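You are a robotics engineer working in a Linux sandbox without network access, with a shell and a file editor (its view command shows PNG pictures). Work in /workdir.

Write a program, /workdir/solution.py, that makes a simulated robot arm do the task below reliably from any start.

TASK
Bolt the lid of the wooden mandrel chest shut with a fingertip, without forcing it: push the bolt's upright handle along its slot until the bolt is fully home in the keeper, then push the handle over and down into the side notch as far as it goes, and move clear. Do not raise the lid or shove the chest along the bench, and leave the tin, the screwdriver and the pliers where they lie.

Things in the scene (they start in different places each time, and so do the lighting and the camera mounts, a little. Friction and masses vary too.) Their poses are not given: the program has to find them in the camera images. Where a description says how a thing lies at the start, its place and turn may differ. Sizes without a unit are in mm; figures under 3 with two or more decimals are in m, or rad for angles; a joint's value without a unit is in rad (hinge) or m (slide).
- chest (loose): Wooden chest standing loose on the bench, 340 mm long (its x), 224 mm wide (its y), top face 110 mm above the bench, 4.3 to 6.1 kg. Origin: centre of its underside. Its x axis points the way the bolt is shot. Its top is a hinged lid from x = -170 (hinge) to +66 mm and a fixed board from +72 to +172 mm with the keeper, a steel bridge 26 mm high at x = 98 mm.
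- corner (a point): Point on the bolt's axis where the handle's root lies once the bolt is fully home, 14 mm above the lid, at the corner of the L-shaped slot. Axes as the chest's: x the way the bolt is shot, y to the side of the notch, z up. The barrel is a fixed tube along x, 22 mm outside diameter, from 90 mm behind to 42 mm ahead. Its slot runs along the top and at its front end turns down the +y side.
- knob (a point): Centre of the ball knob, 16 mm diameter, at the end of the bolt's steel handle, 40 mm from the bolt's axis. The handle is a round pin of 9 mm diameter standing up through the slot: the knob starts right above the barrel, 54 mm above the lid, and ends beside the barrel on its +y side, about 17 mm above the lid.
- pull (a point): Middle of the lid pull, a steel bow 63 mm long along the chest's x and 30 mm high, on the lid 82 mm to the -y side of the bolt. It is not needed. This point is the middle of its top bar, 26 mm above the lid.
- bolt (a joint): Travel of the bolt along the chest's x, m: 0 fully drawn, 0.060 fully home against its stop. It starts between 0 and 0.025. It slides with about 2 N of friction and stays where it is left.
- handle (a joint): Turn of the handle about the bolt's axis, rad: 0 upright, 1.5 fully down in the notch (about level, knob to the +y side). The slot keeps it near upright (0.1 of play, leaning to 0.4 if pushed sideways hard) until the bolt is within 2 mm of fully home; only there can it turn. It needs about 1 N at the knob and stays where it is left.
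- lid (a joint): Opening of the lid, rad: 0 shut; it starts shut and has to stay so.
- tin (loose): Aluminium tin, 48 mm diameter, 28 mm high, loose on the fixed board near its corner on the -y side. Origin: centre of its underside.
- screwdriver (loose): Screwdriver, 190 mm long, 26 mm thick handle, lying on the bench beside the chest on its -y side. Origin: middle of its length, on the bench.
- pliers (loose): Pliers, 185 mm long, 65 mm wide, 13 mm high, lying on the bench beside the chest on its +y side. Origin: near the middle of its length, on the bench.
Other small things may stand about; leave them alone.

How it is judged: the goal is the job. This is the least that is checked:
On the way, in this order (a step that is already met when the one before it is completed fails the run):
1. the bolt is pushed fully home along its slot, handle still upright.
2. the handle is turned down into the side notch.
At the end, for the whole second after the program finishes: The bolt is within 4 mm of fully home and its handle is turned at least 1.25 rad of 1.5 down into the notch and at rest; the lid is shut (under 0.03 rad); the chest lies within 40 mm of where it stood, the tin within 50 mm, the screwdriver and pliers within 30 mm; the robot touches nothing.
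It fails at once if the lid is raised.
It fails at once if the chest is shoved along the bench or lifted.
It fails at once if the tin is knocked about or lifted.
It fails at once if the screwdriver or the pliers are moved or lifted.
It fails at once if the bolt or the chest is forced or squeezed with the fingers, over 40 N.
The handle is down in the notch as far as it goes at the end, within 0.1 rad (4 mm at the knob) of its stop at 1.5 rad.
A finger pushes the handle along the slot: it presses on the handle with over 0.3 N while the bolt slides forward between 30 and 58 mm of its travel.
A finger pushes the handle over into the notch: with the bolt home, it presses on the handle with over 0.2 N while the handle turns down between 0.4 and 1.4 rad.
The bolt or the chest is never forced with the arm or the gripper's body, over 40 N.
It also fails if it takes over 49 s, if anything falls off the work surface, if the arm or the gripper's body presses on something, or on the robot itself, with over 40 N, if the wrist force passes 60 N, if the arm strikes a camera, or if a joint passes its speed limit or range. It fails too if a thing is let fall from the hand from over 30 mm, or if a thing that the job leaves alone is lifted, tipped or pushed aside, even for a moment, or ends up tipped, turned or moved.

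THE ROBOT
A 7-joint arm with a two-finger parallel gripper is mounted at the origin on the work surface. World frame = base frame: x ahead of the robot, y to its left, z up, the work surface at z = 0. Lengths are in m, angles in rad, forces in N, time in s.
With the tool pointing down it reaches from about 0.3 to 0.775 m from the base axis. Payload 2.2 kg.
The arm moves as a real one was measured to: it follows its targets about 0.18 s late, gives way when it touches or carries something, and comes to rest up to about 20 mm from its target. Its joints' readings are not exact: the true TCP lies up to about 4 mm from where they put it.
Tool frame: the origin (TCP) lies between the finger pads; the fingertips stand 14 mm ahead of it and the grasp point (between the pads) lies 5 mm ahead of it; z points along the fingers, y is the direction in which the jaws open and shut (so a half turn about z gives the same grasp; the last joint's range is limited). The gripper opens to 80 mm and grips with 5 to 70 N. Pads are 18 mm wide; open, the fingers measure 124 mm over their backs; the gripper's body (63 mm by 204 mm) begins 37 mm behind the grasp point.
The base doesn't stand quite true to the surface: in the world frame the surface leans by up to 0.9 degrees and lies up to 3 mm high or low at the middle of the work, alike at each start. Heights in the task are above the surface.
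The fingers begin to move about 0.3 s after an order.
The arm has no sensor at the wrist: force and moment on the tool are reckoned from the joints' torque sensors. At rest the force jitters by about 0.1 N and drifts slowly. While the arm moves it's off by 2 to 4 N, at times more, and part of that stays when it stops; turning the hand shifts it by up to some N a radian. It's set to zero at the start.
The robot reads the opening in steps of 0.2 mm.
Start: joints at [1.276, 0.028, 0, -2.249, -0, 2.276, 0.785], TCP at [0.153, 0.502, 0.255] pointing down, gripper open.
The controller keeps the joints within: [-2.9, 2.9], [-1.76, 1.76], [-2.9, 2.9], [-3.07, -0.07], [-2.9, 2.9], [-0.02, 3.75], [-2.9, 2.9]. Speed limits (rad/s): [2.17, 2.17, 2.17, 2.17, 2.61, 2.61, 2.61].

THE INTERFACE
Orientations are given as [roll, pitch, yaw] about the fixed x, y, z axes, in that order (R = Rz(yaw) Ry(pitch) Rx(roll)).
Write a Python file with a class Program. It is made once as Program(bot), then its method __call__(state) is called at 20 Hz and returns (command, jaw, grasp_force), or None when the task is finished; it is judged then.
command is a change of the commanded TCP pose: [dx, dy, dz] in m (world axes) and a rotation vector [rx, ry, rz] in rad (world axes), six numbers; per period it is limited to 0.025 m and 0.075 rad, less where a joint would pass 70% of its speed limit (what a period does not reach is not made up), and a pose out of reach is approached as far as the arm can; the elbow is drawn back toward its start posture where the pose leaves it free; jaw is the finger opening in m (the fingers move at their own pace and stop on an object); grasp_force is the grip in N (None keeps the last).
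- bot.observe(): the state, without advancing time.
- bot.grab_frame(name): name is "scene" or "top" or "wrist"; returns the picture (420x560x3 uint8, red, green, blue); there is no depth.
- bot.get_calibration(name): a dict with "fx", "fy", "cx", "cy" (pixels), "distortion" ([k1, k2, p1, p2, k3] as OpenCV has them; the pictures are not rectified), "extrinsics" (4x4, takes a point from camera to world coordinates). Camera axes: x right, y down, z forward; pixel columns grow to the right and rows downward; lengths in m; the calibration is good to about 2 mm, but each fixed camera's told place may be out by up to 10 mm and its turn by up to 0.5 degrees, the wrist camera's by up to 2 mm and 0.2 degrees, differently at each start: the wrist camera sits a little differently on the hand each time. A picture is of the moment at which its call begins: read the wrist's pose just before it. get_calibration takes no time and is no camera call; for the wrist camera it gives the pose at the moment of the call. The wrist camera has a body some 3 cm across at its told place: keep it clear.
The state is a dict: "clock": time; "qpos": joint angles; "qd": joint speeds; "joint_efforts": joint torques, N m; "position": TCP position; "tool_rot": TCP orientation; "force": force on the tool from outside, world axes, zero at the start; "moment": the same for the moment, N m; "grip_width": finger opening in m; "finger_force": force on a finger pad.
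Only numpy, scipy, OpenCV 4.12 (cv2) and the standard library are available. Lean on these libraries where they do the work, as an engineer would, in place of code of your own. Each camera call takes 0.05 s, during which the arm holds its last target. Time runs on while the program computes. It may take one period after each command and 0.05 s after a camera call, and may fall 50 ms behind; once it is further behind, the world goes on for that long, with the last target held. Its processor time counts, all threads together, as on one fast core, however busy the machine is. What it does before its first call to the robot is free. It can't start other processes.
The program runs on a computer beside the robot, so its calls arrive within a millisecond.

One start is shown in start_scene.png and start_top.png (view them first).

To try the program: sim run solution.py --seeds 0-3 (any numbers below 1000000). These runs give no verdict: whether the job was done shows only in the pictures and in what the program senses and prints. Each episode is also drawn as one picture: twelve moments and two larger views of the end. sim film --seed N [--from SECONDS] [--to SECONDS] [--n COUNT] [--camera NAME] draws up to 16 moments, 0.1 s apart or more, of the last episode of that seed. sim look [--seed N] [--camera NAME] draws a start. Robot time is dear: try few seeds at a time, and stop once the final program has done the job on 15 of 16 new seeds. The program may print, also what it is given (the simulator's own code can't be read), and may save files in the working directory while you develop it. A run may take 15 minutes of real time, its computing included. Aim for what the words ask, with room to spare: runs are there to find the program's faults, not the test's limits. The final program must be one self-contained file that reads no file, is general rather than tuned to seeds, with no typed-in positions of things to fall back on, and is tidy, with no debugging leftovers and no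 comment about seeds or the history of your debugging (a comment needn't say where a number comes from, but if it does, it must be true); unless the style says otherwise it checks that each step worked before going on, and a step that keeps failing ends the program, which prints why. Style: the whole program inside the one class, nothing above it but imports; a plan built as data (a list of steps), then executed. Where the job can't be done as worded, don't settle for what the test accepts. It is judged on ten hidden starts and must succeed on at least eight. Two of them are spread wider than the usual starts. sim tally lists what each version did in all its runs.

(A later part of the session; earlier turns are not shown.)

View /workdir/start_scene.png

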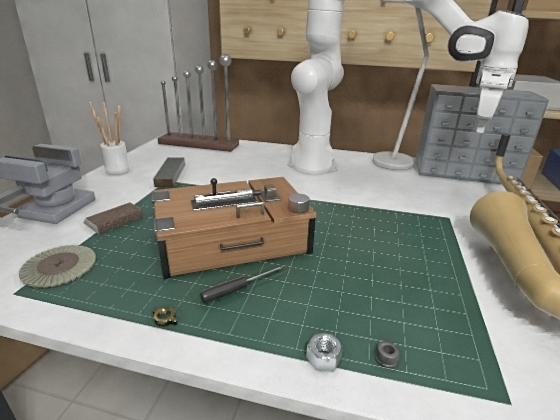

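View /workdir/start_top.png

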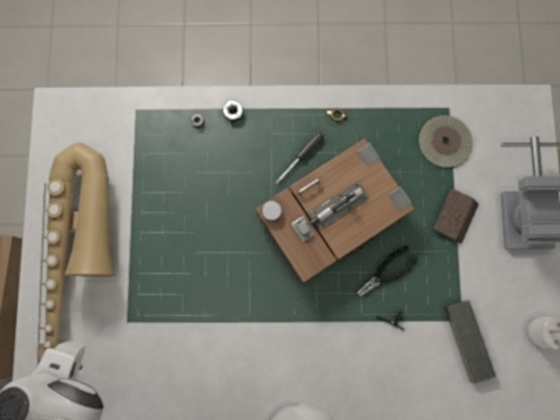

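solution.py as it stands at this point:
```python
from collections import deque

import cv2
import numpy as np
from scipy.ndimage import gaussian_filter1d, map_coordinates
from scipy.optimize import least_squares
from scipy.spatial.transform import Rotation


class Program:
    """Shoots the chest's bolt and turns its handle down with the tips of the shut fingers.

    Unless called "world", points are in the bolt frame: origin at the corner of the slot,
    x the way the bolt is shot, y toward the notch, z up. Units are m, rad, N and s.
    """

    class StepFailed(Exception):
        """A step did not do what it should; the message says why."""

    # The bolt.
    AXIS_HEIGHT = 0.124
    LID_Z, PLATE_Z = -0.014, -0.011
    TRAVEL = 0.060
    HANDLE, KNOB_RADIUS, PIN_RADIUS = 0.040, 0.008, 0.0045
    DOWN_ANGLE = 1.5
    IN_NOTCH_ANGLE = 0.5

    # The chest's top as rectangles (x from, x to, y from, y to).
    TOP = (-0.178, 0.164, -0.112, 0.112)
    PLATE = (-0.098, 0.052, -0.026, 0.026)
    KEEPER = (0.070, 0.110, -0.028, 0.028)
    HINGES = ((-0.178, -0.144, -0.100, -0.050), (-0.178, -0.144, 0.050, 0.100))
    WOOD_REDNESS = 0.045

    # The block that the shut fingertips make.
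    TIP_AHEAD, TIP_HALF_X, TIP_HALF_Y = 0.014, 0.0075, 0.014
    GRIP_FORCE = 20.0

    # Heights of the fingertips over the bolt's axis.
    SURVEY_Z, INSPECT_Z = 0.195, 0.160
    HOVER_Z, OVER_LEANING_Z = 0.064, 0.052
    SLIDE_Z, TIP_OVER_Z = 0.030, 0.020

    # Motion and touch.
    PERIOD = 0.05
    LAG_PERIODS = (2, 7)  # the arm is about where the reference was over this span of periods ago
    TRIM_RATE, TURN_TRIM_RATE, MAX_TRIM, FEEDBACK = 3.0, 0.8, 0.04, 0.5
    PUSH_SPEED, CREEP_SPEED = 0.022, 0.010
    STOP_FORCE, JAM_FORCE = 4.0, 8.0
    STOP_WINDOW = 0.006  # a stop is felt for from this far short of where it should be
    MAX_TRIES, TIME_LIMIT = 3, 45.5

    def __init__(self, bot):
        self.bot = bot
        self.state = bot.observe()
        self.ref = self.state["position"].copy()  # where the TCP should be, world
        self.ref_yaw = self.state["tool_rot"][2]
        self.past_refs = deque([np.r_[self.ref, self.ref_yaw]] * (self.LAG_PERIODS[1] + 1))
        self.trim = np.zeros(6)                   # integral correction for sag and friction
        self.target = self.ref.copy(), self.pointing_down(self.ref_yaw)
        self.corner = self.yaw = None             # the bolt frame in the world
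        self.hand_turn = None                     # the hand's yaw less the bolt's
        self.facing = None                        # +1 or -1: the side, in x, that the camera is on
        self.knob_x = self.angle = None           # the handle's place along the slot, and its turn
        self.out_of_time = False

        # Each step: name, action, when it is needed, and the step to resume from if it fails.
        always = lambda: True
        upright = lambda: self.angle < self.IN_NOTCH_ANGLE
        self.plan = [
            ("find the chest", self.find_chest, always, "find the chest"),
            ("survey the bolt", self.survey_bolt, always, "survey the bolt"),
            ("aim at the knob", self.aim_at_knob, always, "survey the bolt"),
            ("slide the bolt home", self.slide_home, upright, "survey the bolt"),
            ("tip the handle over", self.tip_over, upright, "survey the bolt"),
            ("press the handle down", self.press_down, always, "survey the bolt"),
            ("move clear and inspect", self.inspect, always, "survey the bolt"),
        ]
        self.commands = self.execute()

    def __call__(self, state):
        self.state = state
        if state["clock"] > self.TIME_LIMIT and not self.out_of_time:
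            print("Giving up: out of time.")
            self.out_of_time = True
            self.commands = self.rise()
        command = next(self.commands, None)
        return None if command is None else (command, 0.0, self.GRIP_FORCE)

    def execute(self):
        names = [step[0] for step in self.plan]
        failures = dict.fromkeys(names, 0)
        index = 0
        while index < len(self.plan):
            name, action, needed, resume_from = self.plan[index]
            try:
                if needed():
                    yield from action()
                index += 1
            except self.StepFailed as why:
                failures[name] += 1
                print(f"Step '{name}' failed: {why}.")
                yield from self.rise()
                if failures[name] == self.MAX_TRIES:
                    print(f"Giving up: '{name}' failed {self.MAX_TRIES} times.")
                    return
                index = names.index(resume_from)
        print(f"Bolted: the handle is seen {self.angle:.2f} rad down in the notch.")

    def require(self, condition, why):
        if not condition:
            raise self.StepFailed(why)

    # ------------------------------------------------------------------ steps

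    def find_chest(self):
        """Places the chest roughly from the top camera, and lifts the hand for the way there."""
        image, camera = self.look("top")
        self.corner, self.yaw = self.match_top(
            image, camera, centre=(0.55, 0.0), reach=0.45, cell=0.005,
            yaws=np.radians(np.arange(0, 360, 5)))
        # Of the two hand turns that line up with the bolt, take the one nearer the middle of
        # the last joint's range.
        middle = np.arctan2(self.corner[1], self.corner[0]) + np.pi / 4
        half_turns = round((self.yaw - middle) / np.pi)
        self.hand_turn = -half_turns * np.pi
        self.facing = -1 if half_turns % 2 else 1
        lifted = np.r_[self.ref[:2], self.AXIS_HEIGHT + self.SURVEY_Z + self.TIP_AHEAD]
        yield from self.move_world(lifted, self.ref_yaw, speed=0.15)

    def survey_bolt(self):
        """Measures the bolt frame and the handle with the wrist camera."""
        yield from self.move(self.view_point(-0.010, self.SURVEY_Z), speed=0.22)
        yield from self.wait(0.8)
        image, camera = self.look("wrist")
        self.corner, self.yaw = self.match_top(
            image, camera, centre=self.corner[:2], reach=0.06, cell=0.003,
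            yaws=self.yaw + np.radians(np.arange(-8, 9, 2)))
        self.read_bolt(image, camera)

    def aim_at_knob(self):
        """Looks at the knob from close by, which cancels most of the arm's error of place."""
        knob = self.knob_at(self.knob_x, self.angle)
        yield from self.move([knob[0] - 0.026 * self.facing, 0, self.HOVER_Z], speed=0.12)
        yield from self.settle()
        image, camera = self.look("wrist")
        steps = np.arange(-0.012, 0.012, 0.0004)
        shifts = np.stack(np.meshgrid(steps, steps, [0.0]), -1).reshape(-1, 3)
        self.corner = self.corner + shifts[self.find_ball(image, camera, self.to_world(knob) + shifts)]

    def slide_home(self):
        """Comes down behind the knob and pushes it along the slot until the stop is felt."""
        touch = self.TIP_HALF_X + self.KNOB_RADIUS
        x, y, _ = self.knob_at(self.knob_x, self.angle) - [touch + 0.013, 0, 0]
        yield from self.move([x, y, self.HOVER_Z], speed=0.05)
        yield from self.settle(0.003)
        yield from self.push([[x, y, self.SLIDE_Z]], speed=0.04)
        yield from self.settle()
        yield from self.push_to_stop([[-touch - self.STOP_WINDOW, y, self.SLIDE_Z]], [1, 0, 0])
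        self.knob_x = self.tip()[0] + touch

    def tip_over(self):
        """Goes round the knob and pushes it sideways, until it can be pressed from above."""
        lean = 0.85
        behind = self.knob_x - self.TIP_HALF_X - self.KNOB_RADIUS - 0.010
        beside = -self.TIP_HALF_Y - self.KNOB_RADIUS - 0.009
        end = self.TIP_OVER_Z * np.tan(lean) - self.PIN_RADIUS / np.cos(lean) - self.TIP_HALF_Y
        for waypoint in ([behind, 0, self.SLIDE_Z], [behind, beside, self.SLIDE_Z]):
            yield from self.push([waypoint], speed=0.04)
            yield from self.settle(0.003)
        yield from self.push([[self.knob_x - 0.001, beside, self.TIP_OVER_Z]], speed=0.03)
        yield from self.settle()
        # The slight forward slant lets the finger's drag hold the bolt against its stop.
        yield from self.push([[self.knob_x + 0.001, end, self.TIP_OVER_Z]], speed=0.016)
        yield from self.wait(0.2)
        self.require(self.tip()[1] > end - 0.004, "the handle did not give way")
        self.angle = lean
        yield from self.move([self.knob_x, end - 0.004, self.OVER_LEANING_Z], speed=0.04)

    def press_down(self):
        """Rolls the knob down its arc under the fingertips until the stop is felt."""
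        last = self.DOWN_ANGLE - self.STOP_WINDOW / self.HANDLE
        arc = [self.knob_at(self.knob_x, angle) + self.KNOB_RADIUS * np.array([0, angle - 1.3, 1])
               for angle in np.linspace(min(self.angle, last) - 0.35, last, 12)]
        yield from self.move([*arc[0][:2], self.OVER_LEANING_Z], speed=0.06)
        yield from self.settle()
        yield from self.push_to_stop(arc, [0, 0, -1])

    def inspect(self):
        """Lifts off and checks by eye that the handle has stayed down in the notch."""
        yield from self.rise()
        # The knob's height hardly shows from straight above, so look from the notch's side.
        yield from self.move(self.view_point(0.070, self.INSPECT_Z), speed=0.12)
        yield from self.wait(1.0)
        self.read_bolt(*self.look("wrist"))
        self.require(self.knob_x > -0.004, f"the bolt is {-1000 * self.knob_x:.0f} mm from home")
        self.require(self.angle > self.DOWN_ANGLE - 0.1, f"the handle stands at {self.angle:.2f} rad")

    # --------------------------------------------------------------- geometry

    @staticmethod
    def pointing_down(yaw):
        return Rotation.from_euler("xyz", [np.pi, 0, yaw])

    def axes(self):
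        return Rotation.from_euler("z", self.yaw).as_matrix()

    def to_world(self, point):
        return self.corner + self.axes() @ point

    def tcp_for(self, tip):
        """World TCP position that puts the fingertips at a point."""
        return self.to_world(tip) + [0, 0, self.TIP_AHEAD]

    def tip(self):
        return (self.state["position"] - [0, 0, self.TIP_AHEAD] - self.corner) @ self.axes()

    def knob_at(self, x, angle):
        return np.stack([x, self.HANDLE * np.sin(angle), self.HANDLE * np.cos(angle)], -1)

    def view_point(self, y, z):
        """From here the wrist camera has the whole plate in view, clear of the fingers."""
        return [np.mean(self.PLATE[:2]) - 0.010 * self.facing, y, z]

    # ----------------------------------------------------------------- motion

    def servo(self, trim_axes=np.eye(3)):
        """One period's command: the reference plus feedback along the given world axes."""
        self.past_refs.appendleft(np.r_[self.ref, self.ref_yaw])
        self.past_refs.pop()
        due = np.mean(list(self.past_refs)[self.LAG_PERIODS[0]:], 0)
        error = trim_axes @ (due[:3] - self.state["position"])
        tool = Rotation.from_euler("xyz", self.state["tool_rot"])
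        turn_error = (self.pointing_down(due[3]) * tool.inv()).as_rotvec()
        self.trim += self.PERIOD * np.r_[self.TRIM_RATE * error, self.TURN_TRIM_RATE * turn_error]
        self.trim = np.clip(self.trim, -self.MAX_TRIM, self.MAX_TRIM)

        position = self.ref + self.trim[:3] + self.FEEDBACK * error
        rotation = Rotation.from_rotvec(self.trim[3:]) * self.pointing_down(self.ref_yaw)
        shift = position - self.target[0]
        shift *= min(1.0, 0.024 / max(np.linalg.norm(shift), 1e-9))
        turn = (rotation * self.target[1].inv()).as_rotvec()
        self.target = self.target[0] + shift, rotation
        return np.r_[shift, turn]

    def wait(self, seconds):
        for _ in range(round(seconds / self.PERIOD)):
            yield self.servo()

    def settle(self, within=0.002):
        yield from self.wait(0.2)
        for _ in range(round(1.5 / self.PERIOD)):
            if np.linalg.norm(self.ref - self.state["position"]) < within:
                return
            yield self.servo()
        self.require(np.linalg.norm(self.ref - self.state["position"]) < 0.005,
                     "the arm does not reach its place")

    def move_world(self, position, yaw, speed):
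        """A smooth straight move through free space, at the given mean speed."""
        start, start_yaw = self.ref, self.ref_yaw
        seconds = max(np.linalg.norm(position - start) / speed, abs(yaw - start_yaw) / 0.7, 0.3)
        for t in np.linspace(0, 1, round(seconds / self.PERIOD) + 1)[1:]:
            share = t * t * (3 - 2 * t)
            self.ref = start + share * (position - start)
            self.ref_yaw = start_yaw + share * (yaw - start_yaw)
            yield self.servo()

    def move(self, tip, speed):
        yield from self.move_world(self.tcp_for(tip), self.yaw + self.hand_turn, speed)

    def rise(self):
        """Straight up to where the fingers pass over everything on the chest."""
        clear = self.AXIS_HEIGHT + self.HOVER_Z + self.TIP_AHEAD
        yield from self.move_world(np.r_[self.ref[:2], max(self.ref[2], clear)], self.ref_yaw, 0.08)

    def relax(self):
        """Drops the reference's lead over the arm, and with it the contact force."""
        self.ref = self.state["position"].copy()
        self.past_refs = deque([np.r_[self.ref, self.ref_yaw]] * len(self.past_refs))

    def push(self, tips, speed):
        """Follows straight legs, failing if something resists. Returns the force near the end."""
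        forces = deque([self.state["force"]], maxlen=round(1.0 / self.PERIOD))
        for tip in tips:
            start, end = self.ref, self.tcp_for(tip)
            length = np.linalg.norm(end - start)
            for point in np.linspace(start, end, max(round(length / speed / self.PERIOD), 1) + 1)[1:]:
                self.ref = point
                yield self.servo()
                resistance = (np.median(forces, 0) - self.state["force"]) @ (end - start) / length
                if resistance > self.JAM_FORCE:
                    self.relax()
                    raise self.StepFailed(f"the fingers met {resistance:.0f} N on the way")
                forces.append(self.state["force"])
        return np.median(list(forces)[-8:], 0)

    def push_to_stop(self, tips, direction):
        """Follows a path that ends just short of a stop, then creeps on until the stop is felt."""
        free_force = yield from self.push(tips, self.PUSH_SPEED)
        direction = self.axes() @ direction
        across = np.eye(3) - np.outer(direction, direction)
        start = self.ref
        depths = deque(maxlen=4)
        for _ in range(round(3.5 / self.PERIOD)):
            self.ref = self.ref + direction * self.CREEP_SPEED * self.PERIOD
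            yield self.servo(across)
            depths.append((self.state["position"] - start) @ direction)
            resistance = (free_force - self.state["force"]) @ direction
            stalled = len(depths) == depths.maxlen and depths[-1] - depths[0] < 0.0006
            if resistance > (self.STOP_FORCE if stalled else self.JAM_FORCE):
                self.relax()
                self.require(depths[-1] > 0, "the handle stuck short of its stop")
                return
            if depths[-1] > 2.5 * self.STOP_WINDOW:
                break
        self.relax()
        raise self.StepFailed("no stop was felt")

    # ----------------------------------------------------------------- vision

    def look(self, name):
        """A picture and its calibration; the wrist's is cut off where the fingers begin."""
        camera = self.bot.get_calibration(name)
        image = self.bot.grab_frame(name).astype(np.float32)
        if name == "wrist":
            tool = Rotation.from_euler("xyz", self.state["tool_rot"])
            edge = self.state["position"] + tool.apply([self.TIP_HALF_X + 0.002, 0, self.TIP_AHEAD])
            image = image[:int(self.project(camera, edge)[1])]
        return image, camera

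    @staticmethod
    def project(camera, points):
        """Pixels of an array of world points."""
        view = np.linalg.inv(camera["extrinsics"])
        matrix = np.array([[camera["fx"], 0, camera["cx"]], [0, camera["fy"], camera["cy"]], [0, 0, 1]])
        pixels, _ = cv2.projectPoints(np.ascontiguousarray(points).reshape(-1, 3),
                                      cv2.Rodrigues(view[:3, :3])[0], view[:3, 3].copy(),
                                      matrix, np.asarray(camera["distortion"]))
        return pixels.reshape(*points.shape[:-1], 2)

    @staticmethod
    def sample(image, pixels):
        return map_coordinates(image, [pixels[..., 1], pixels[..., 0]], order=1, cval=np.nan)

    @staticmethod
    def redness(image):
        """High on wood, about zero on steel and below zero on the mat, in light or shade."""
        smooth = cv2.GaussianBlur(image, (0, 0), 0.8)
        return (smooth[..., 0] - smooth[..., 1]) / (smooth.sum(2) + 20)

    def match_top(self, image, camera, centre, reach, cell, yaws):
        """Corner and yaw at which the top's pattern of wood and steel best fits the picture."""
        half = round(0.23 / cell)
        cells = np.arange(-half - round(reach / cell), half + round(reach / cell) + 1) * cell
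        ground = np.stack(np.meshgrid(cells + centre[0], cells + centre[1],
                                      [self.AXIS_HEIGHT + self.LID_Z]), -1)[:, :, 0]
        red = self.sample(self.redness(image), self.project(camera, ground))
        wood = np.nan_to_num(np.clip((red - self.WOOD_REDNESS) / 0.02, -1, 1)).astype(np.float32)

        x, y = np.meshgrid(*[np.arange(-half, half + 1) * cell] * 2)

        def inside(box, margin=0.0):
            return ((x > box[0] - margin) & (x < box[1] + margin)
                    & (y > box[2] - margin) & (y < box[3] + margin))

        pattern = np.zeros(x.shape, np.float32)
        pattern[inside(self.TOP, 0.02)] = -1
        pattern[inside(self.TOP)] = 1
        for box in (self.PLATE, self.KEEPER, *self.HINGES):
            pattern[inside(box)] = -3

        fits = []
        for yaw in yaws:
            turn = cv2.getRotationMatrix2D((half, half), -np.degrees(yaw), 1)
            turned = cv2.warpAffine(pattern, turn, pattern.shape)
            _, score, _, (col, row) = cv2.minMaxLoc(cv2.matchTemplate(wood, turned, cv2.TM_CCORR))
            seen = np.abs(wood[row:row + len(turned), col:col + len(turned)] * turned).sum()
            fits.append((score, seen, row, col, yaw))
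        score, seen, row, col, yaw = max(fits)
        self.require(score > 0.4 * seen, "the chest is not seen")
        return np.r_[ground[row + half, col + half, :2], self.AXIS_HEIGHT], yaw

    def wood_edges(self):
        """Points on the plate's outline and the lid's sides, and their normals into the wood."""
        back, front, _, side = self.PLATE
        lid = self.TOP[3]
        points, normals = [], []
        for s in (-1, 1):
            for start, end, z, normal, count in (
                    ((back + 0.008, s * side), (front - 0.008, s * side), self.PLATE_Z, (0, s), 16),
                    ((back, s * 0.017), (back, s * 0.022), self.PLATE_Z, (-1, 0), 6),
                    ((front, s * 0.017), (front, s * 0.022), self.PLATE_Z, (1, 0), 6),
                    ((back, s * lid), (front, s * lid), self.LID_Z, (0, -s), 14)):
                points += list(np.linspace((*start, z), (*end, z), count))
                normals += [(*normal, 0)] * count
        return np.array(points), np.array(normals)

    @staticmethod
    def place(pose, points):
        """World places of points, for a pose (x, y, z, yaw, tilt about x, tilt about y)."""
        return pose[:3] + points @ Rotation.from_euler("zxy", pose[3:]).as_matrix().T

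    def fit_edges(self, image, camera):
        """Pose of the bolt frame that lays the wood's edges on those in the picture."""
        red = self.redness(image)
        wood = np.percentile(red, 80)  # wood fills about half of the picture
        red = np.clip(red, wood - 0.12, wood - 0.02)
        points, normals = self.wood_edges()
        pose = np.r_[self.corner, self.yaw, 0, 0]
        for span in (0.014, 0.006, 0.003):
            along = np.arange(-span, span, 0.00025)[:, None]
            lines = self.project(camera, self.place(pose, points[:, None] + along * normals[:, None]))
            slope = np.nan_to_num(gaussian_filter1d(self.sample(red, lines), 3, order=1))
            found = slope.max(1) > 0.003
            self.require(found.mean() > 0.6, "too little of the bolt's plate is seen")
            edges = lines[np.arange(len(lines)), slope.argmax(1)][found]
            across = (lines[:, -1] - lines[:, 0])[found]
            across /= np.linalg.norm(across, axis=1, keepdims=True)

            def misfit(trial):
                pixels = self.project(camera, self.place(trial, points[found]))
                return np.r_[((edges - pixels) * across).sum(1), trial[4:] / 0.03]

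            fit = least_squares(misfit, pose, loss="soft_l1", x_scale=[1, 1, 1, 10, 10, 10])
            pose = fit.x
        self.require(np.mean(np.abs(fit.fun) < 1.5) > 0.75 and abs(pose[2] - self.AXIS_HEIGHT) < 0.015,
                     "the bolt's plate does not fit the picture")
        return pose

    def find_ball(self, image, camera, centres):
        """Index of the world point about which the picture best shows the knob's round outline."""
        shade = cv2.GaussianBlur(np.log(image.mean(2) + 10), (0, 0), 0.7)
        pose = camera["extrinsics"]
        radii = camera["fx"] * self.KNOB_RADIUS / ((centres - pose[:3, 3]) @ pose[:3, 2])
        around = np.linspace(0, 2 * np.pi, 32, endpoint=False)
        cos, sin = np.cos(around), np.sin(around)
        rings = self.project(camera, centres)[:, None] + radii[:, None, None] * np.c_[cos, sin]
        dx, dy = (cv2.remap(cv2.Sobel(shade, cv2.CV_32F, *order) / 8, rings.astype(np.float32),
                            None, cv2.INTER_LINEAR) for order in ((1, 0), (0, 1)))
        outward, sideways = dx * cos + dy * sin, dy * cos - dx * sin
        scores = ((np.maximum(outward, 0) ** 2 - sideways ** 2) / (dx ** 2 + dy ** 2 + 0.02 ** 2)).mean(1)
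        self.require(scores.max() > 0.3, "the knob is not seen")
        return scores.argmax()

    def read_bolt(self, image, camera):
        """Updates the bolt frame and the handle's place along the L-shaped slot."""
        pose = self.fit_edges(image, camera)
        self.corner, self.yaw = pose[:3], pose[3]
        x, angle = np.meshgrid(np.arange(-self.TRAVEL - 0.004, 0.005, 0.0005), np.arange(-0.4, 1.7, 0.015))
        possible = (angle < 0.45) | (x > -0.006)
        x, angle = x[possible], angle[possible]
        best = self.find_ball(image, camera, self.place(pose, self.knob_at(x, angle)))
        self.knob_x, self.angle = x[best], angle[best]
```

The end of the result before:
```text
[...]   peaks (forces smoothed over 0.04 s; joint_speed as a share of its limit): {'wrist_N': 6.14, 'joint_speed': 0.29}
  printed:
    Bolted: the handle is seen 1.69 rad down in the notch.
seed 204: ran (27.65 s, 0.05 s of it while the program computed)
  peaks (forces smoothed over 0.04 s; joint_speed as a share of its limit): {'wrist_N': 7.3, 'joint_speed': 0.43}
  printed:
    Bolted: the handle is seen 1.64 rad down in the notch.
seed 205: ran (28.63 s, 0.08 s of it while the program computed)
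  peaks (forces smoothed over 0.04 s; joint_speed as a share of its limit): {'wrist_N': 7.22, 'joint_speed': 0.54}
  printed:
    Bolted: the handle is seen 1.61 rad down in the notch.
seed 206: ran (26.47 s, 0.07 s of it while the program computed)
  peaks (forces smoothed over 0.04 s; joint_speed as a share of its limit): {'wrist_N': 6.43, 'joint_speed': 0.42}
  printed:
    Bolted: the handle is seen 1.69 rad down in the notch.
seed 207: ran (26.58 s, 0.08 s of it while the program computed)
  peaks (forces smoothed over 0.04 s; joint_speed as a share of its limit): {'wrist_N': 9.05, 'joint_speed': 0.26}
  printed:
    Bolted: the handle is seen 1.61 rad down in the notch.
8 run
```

```bash
cd /workdir; python3 - <<'E'
s=open('solution.py').read()
a=s.index("        # The knob's height hardly");b=s.index("        self.require(self.knob_x > -0.004")
s=s[:a]+'''        # The knob's height hardly shows from straight above. It does from either side, and
        # the errors of the two views largely cancel.
        readings = []
        for y in (0.100, -0.070):
            yield from self.move(self.view_point(y, self.INSPECT_Z), speed=0.14)
            yield from self.wait(0.7)
            self.read_bolt(*self.look("wrist"))
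            readings.append((self.knob_x, self.angle))
        self.knob_x, self.angle = np.mean(readings, 0)
'''+s[b:]
open('solution.py','w').write(s)
E
sim run solution.py --seeds 300-307 | grep -v drawn
```

```text
seed 300: ran (26.26 s, 0.11 s of it while the program computed)
  peaks (forces smoothed over 0.04 s; joint_speed as a share of its limit): {'wrist_N': 6.57, 'joint_speed': 0.28}
  printed:
    Bolted: the handle is seen 1.52 rad down in the notch.
seed 301: ran (26.96 s, 0.11 s of it while the program computed)
  peaks (forces smoothed over 0.04 s; joint_speed as a share of its limit): {'wrist_N': 6.38, 'joint_speed': 0.26}
  printed:
    Bolted: the handle is seen 1.51 rad down in the notch.
seed 302: ran (27.36 s, 0.11 s of it while the program computed)
  peaks (forces smoothed over 0.04 s; joint_speed as a share of its limit): {'wrist_N': 6.35, 'joint_speed': 0.33}
  printed:
    Bolted: the handle is seen 1.52 rad down in the notch.
seed 303: ran (27.45 s, 0.1 s of it while the program computed)
  peaks (forces smoothed over 0.04 s; joint_speed as a share of its limit): {'wrist_N': 5.51, 'joint_speed': 0.26}
  printed:
    Bolted: the handle is seen 1.53 rad down in the notch.
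seed 304: ran (28.0 s, 0.05 s of it while the program computed)
  peaks (forces smoothed over 0.04 s; joint_speed as a share of its limit): {'wrist_N': 7.06, 'joint_speed': 0.26}
  printed:
    Bolted: the handle is seen 1.54 rad down in the notch.
seed 305: ran (27.66 s, 0.06 s of it while the program computed)
  peaks (forces smoothed over 0.04 s; joint_speed as a share of its limit): {'wrist_N': 6.72, 'joint_speed': 0.31}
  printed:
    Bolted: the handle is seen 1.50 rad down in the notch.
seed 306: ran (28.85 s, 0.05 s of it while the program computed)
  peaks (forces smoothed over 0.04 s; joint_speed as a share of its limit): {'wrist_N': 7.05, 'joint_speed': 0.47}
  printed:
    Bolted: the handle is seen 1.51 rad down in the notch.
seed 307: ran (28.97 s, 0.07 s of it while the program computed)
  peaks (forces smoothed over 0.04 s; joint_speed as a share of its limit): {'wrist_N': 6.46, 'joint_speed': 0.46}
  printed:
    Bolted: the handle is seen 1.51 rad down in the notch.
8 run
```

```bash
cd /workdir; sim run solution.py --seeds 308-315 | grep -v drawn; sim tally; python3 - <<'E'
import cv2,glob,numpy as np
T=[];S=[]
for s in range(300,316):
    im=cv2.imread(glob.glob(f'pics/film_*_{s}.png')[0])
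    a=im[0:225,0:300]; b=im[450:675,900:1200]
    d=cv2.absdiff(a,b)*3
    T.append(np.hstack([cv2.resize(im[675:,:600],(300,225)),d]))
cv2.imwrite('m.png',np.vstack([np.hstack(T[i*3:i*3+3]+[T[0]*0]*(3-len(T[i*3:i*3+3]))) for i in range(6)]))
E
```

View /workdir/m.png

```text
seed 308: ran (29.23 s, 0.08 s of it while the program computed)
  peaks (forces smoothed over 0.04 s; joint_speed as a share of its limit): {'wrist_N': 7.26, 'joint_speed': 0.53}
  printed:
    Bolted: the handle is seen 1.50 rad down in the notch.
seed 309: ran (27.72 s, 0.07 s of it while the program computed)
  peaks (forces smoothed over 0.04 s; joint_speed as a share of its limit): {'wrist_N': 6.89, 'joint_speed': 0.34}
  printed:
    Bolted: the handle is seen 1.54 rad down in the notch.
seed 310: ran (27.59 s, 0.09 s of it while the program computed)
  peaks (forces smoothed over 0.04 s; joint_speed as a share of its limit): {'wrist_N': 7.21, 'joint_speed': 0.44}
  printed:
    Bolted: the handle is seen 1.51 rad down in the notch.
seed 311: ran (26.68 s, 0.08 s of it while the program computed)
  peaks (forces smoothed over 0.04 s; joint_speed as a share of its limit): {'wrist_N': 6.12, 'joint_speed': 0.36}
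  printed:
    Bolted: the handle is seen 1.52 rad down in the notch.
seed 312: ran (29.46 s, 0.06 s of it while the program computed)
  peaks (forces smoothed over 0.04 s; joint_speed as a share of its limit): {'wrist_N': 7.54, 'joint_speed': 0.41}
  printed:
    Bolted: the handle is seen 1.47 rad down in the notch.
seed 313: ran (27.17 s, 0.07 s of it while the program computed)
  peaks (forces smoothed over 0.04 s; joint_speed as a share of its limit): {'wrist_N': 8.27, 'joint_speed': 0.26}
  printed:
    Bolted: the handle is seen 1.54 rad down in the notch.
seed 314: ran (29.25 s, 0.05 s of it while the program computed)
  peaks (forces smoothed over 0.04 s; joint_speed as a share of its limit): {'wrist_N': 6.22, 'joint_speed': 0.26}
  printed:
    Bolted: the handle is seen 1.50 rad down in the notch.
seed 315: ran (25.96 s, 0.06 s of it while the program computed)
  peaks (forces smoothed over 0.04 s; joint_speed as a share of its limit): {'wrist_N': 6.28, 'joint_speed': 0.26}
  printed:
    Bolted: the handle is seen 1.50 rad down in the notch.
8 run
version 1, dump.py: 1 runs, on seeds 0; peak wrist force 0 N, highest fall 0 mm, largest shift of a thing to be left alone 0 mm
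version 2, ex.py: 3 runs, on seeds 0-2; peak wrist force 1 N, highest fall 0 mm, largest shift of a thing to be left alone 0 mm
version 3, dev.py: 1 runs, on seeds 0; peak wrist force 7 N, highest fall 0 mm, largest shift of a thing to be left alone 0 mm
version 4, dev.py: 4 runs, on seeds 1-4; peak wrist force 10 N, highest fall 0 mm, largest shift of a thing to be left alone 0 mm
version 5, dev.py: 1 runs, on seeds 5; peak wrist force 14 N, highest fall 0 mm, largest shift of a thing to be left alone 0 mm
version 6, solution.py: 8 runs, on seeds 100-107; peak wrist force 8 N, highest fall 0 mm, largest shift of a thing to be left alone 0 mm
version 7, dev.py: 2 runs, on seeds 101-102; peak wrist force 8 N, highest fall 0 mm, largest shift of a thing to be left alone 0 mm
version 8, solution.py: 8 runs, on seeds 200-207; peak wrist force 9 N, highest fall 0 mm, largest shift of a thing to be left alone 0 mm
version 9, solution.py as it stands: 16 runs, on seeds 300-315; peak wrist force 8 N, highest fall 0 mm, largest shift of a thing to be left alone 0 mm
```

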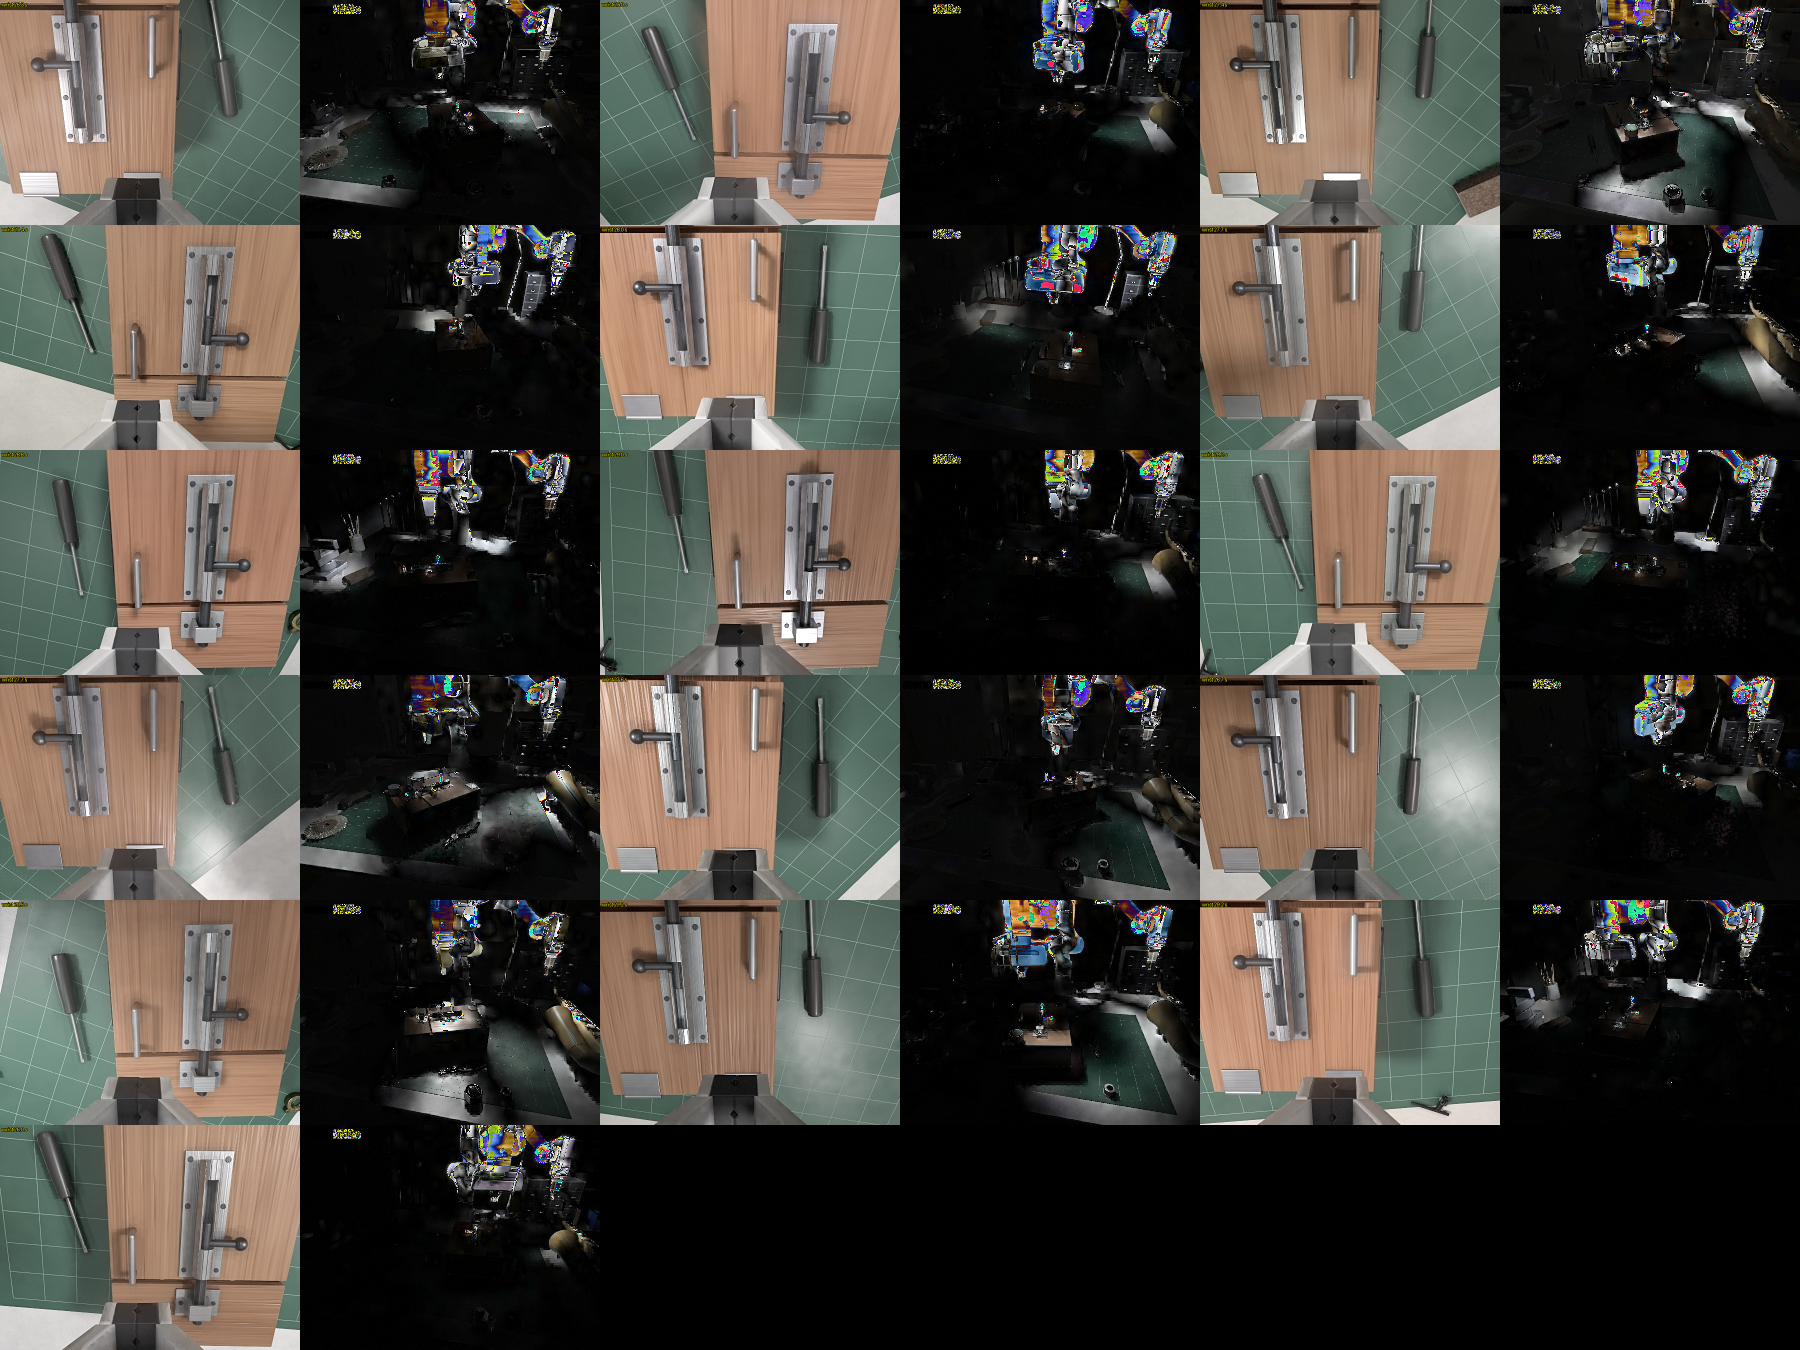

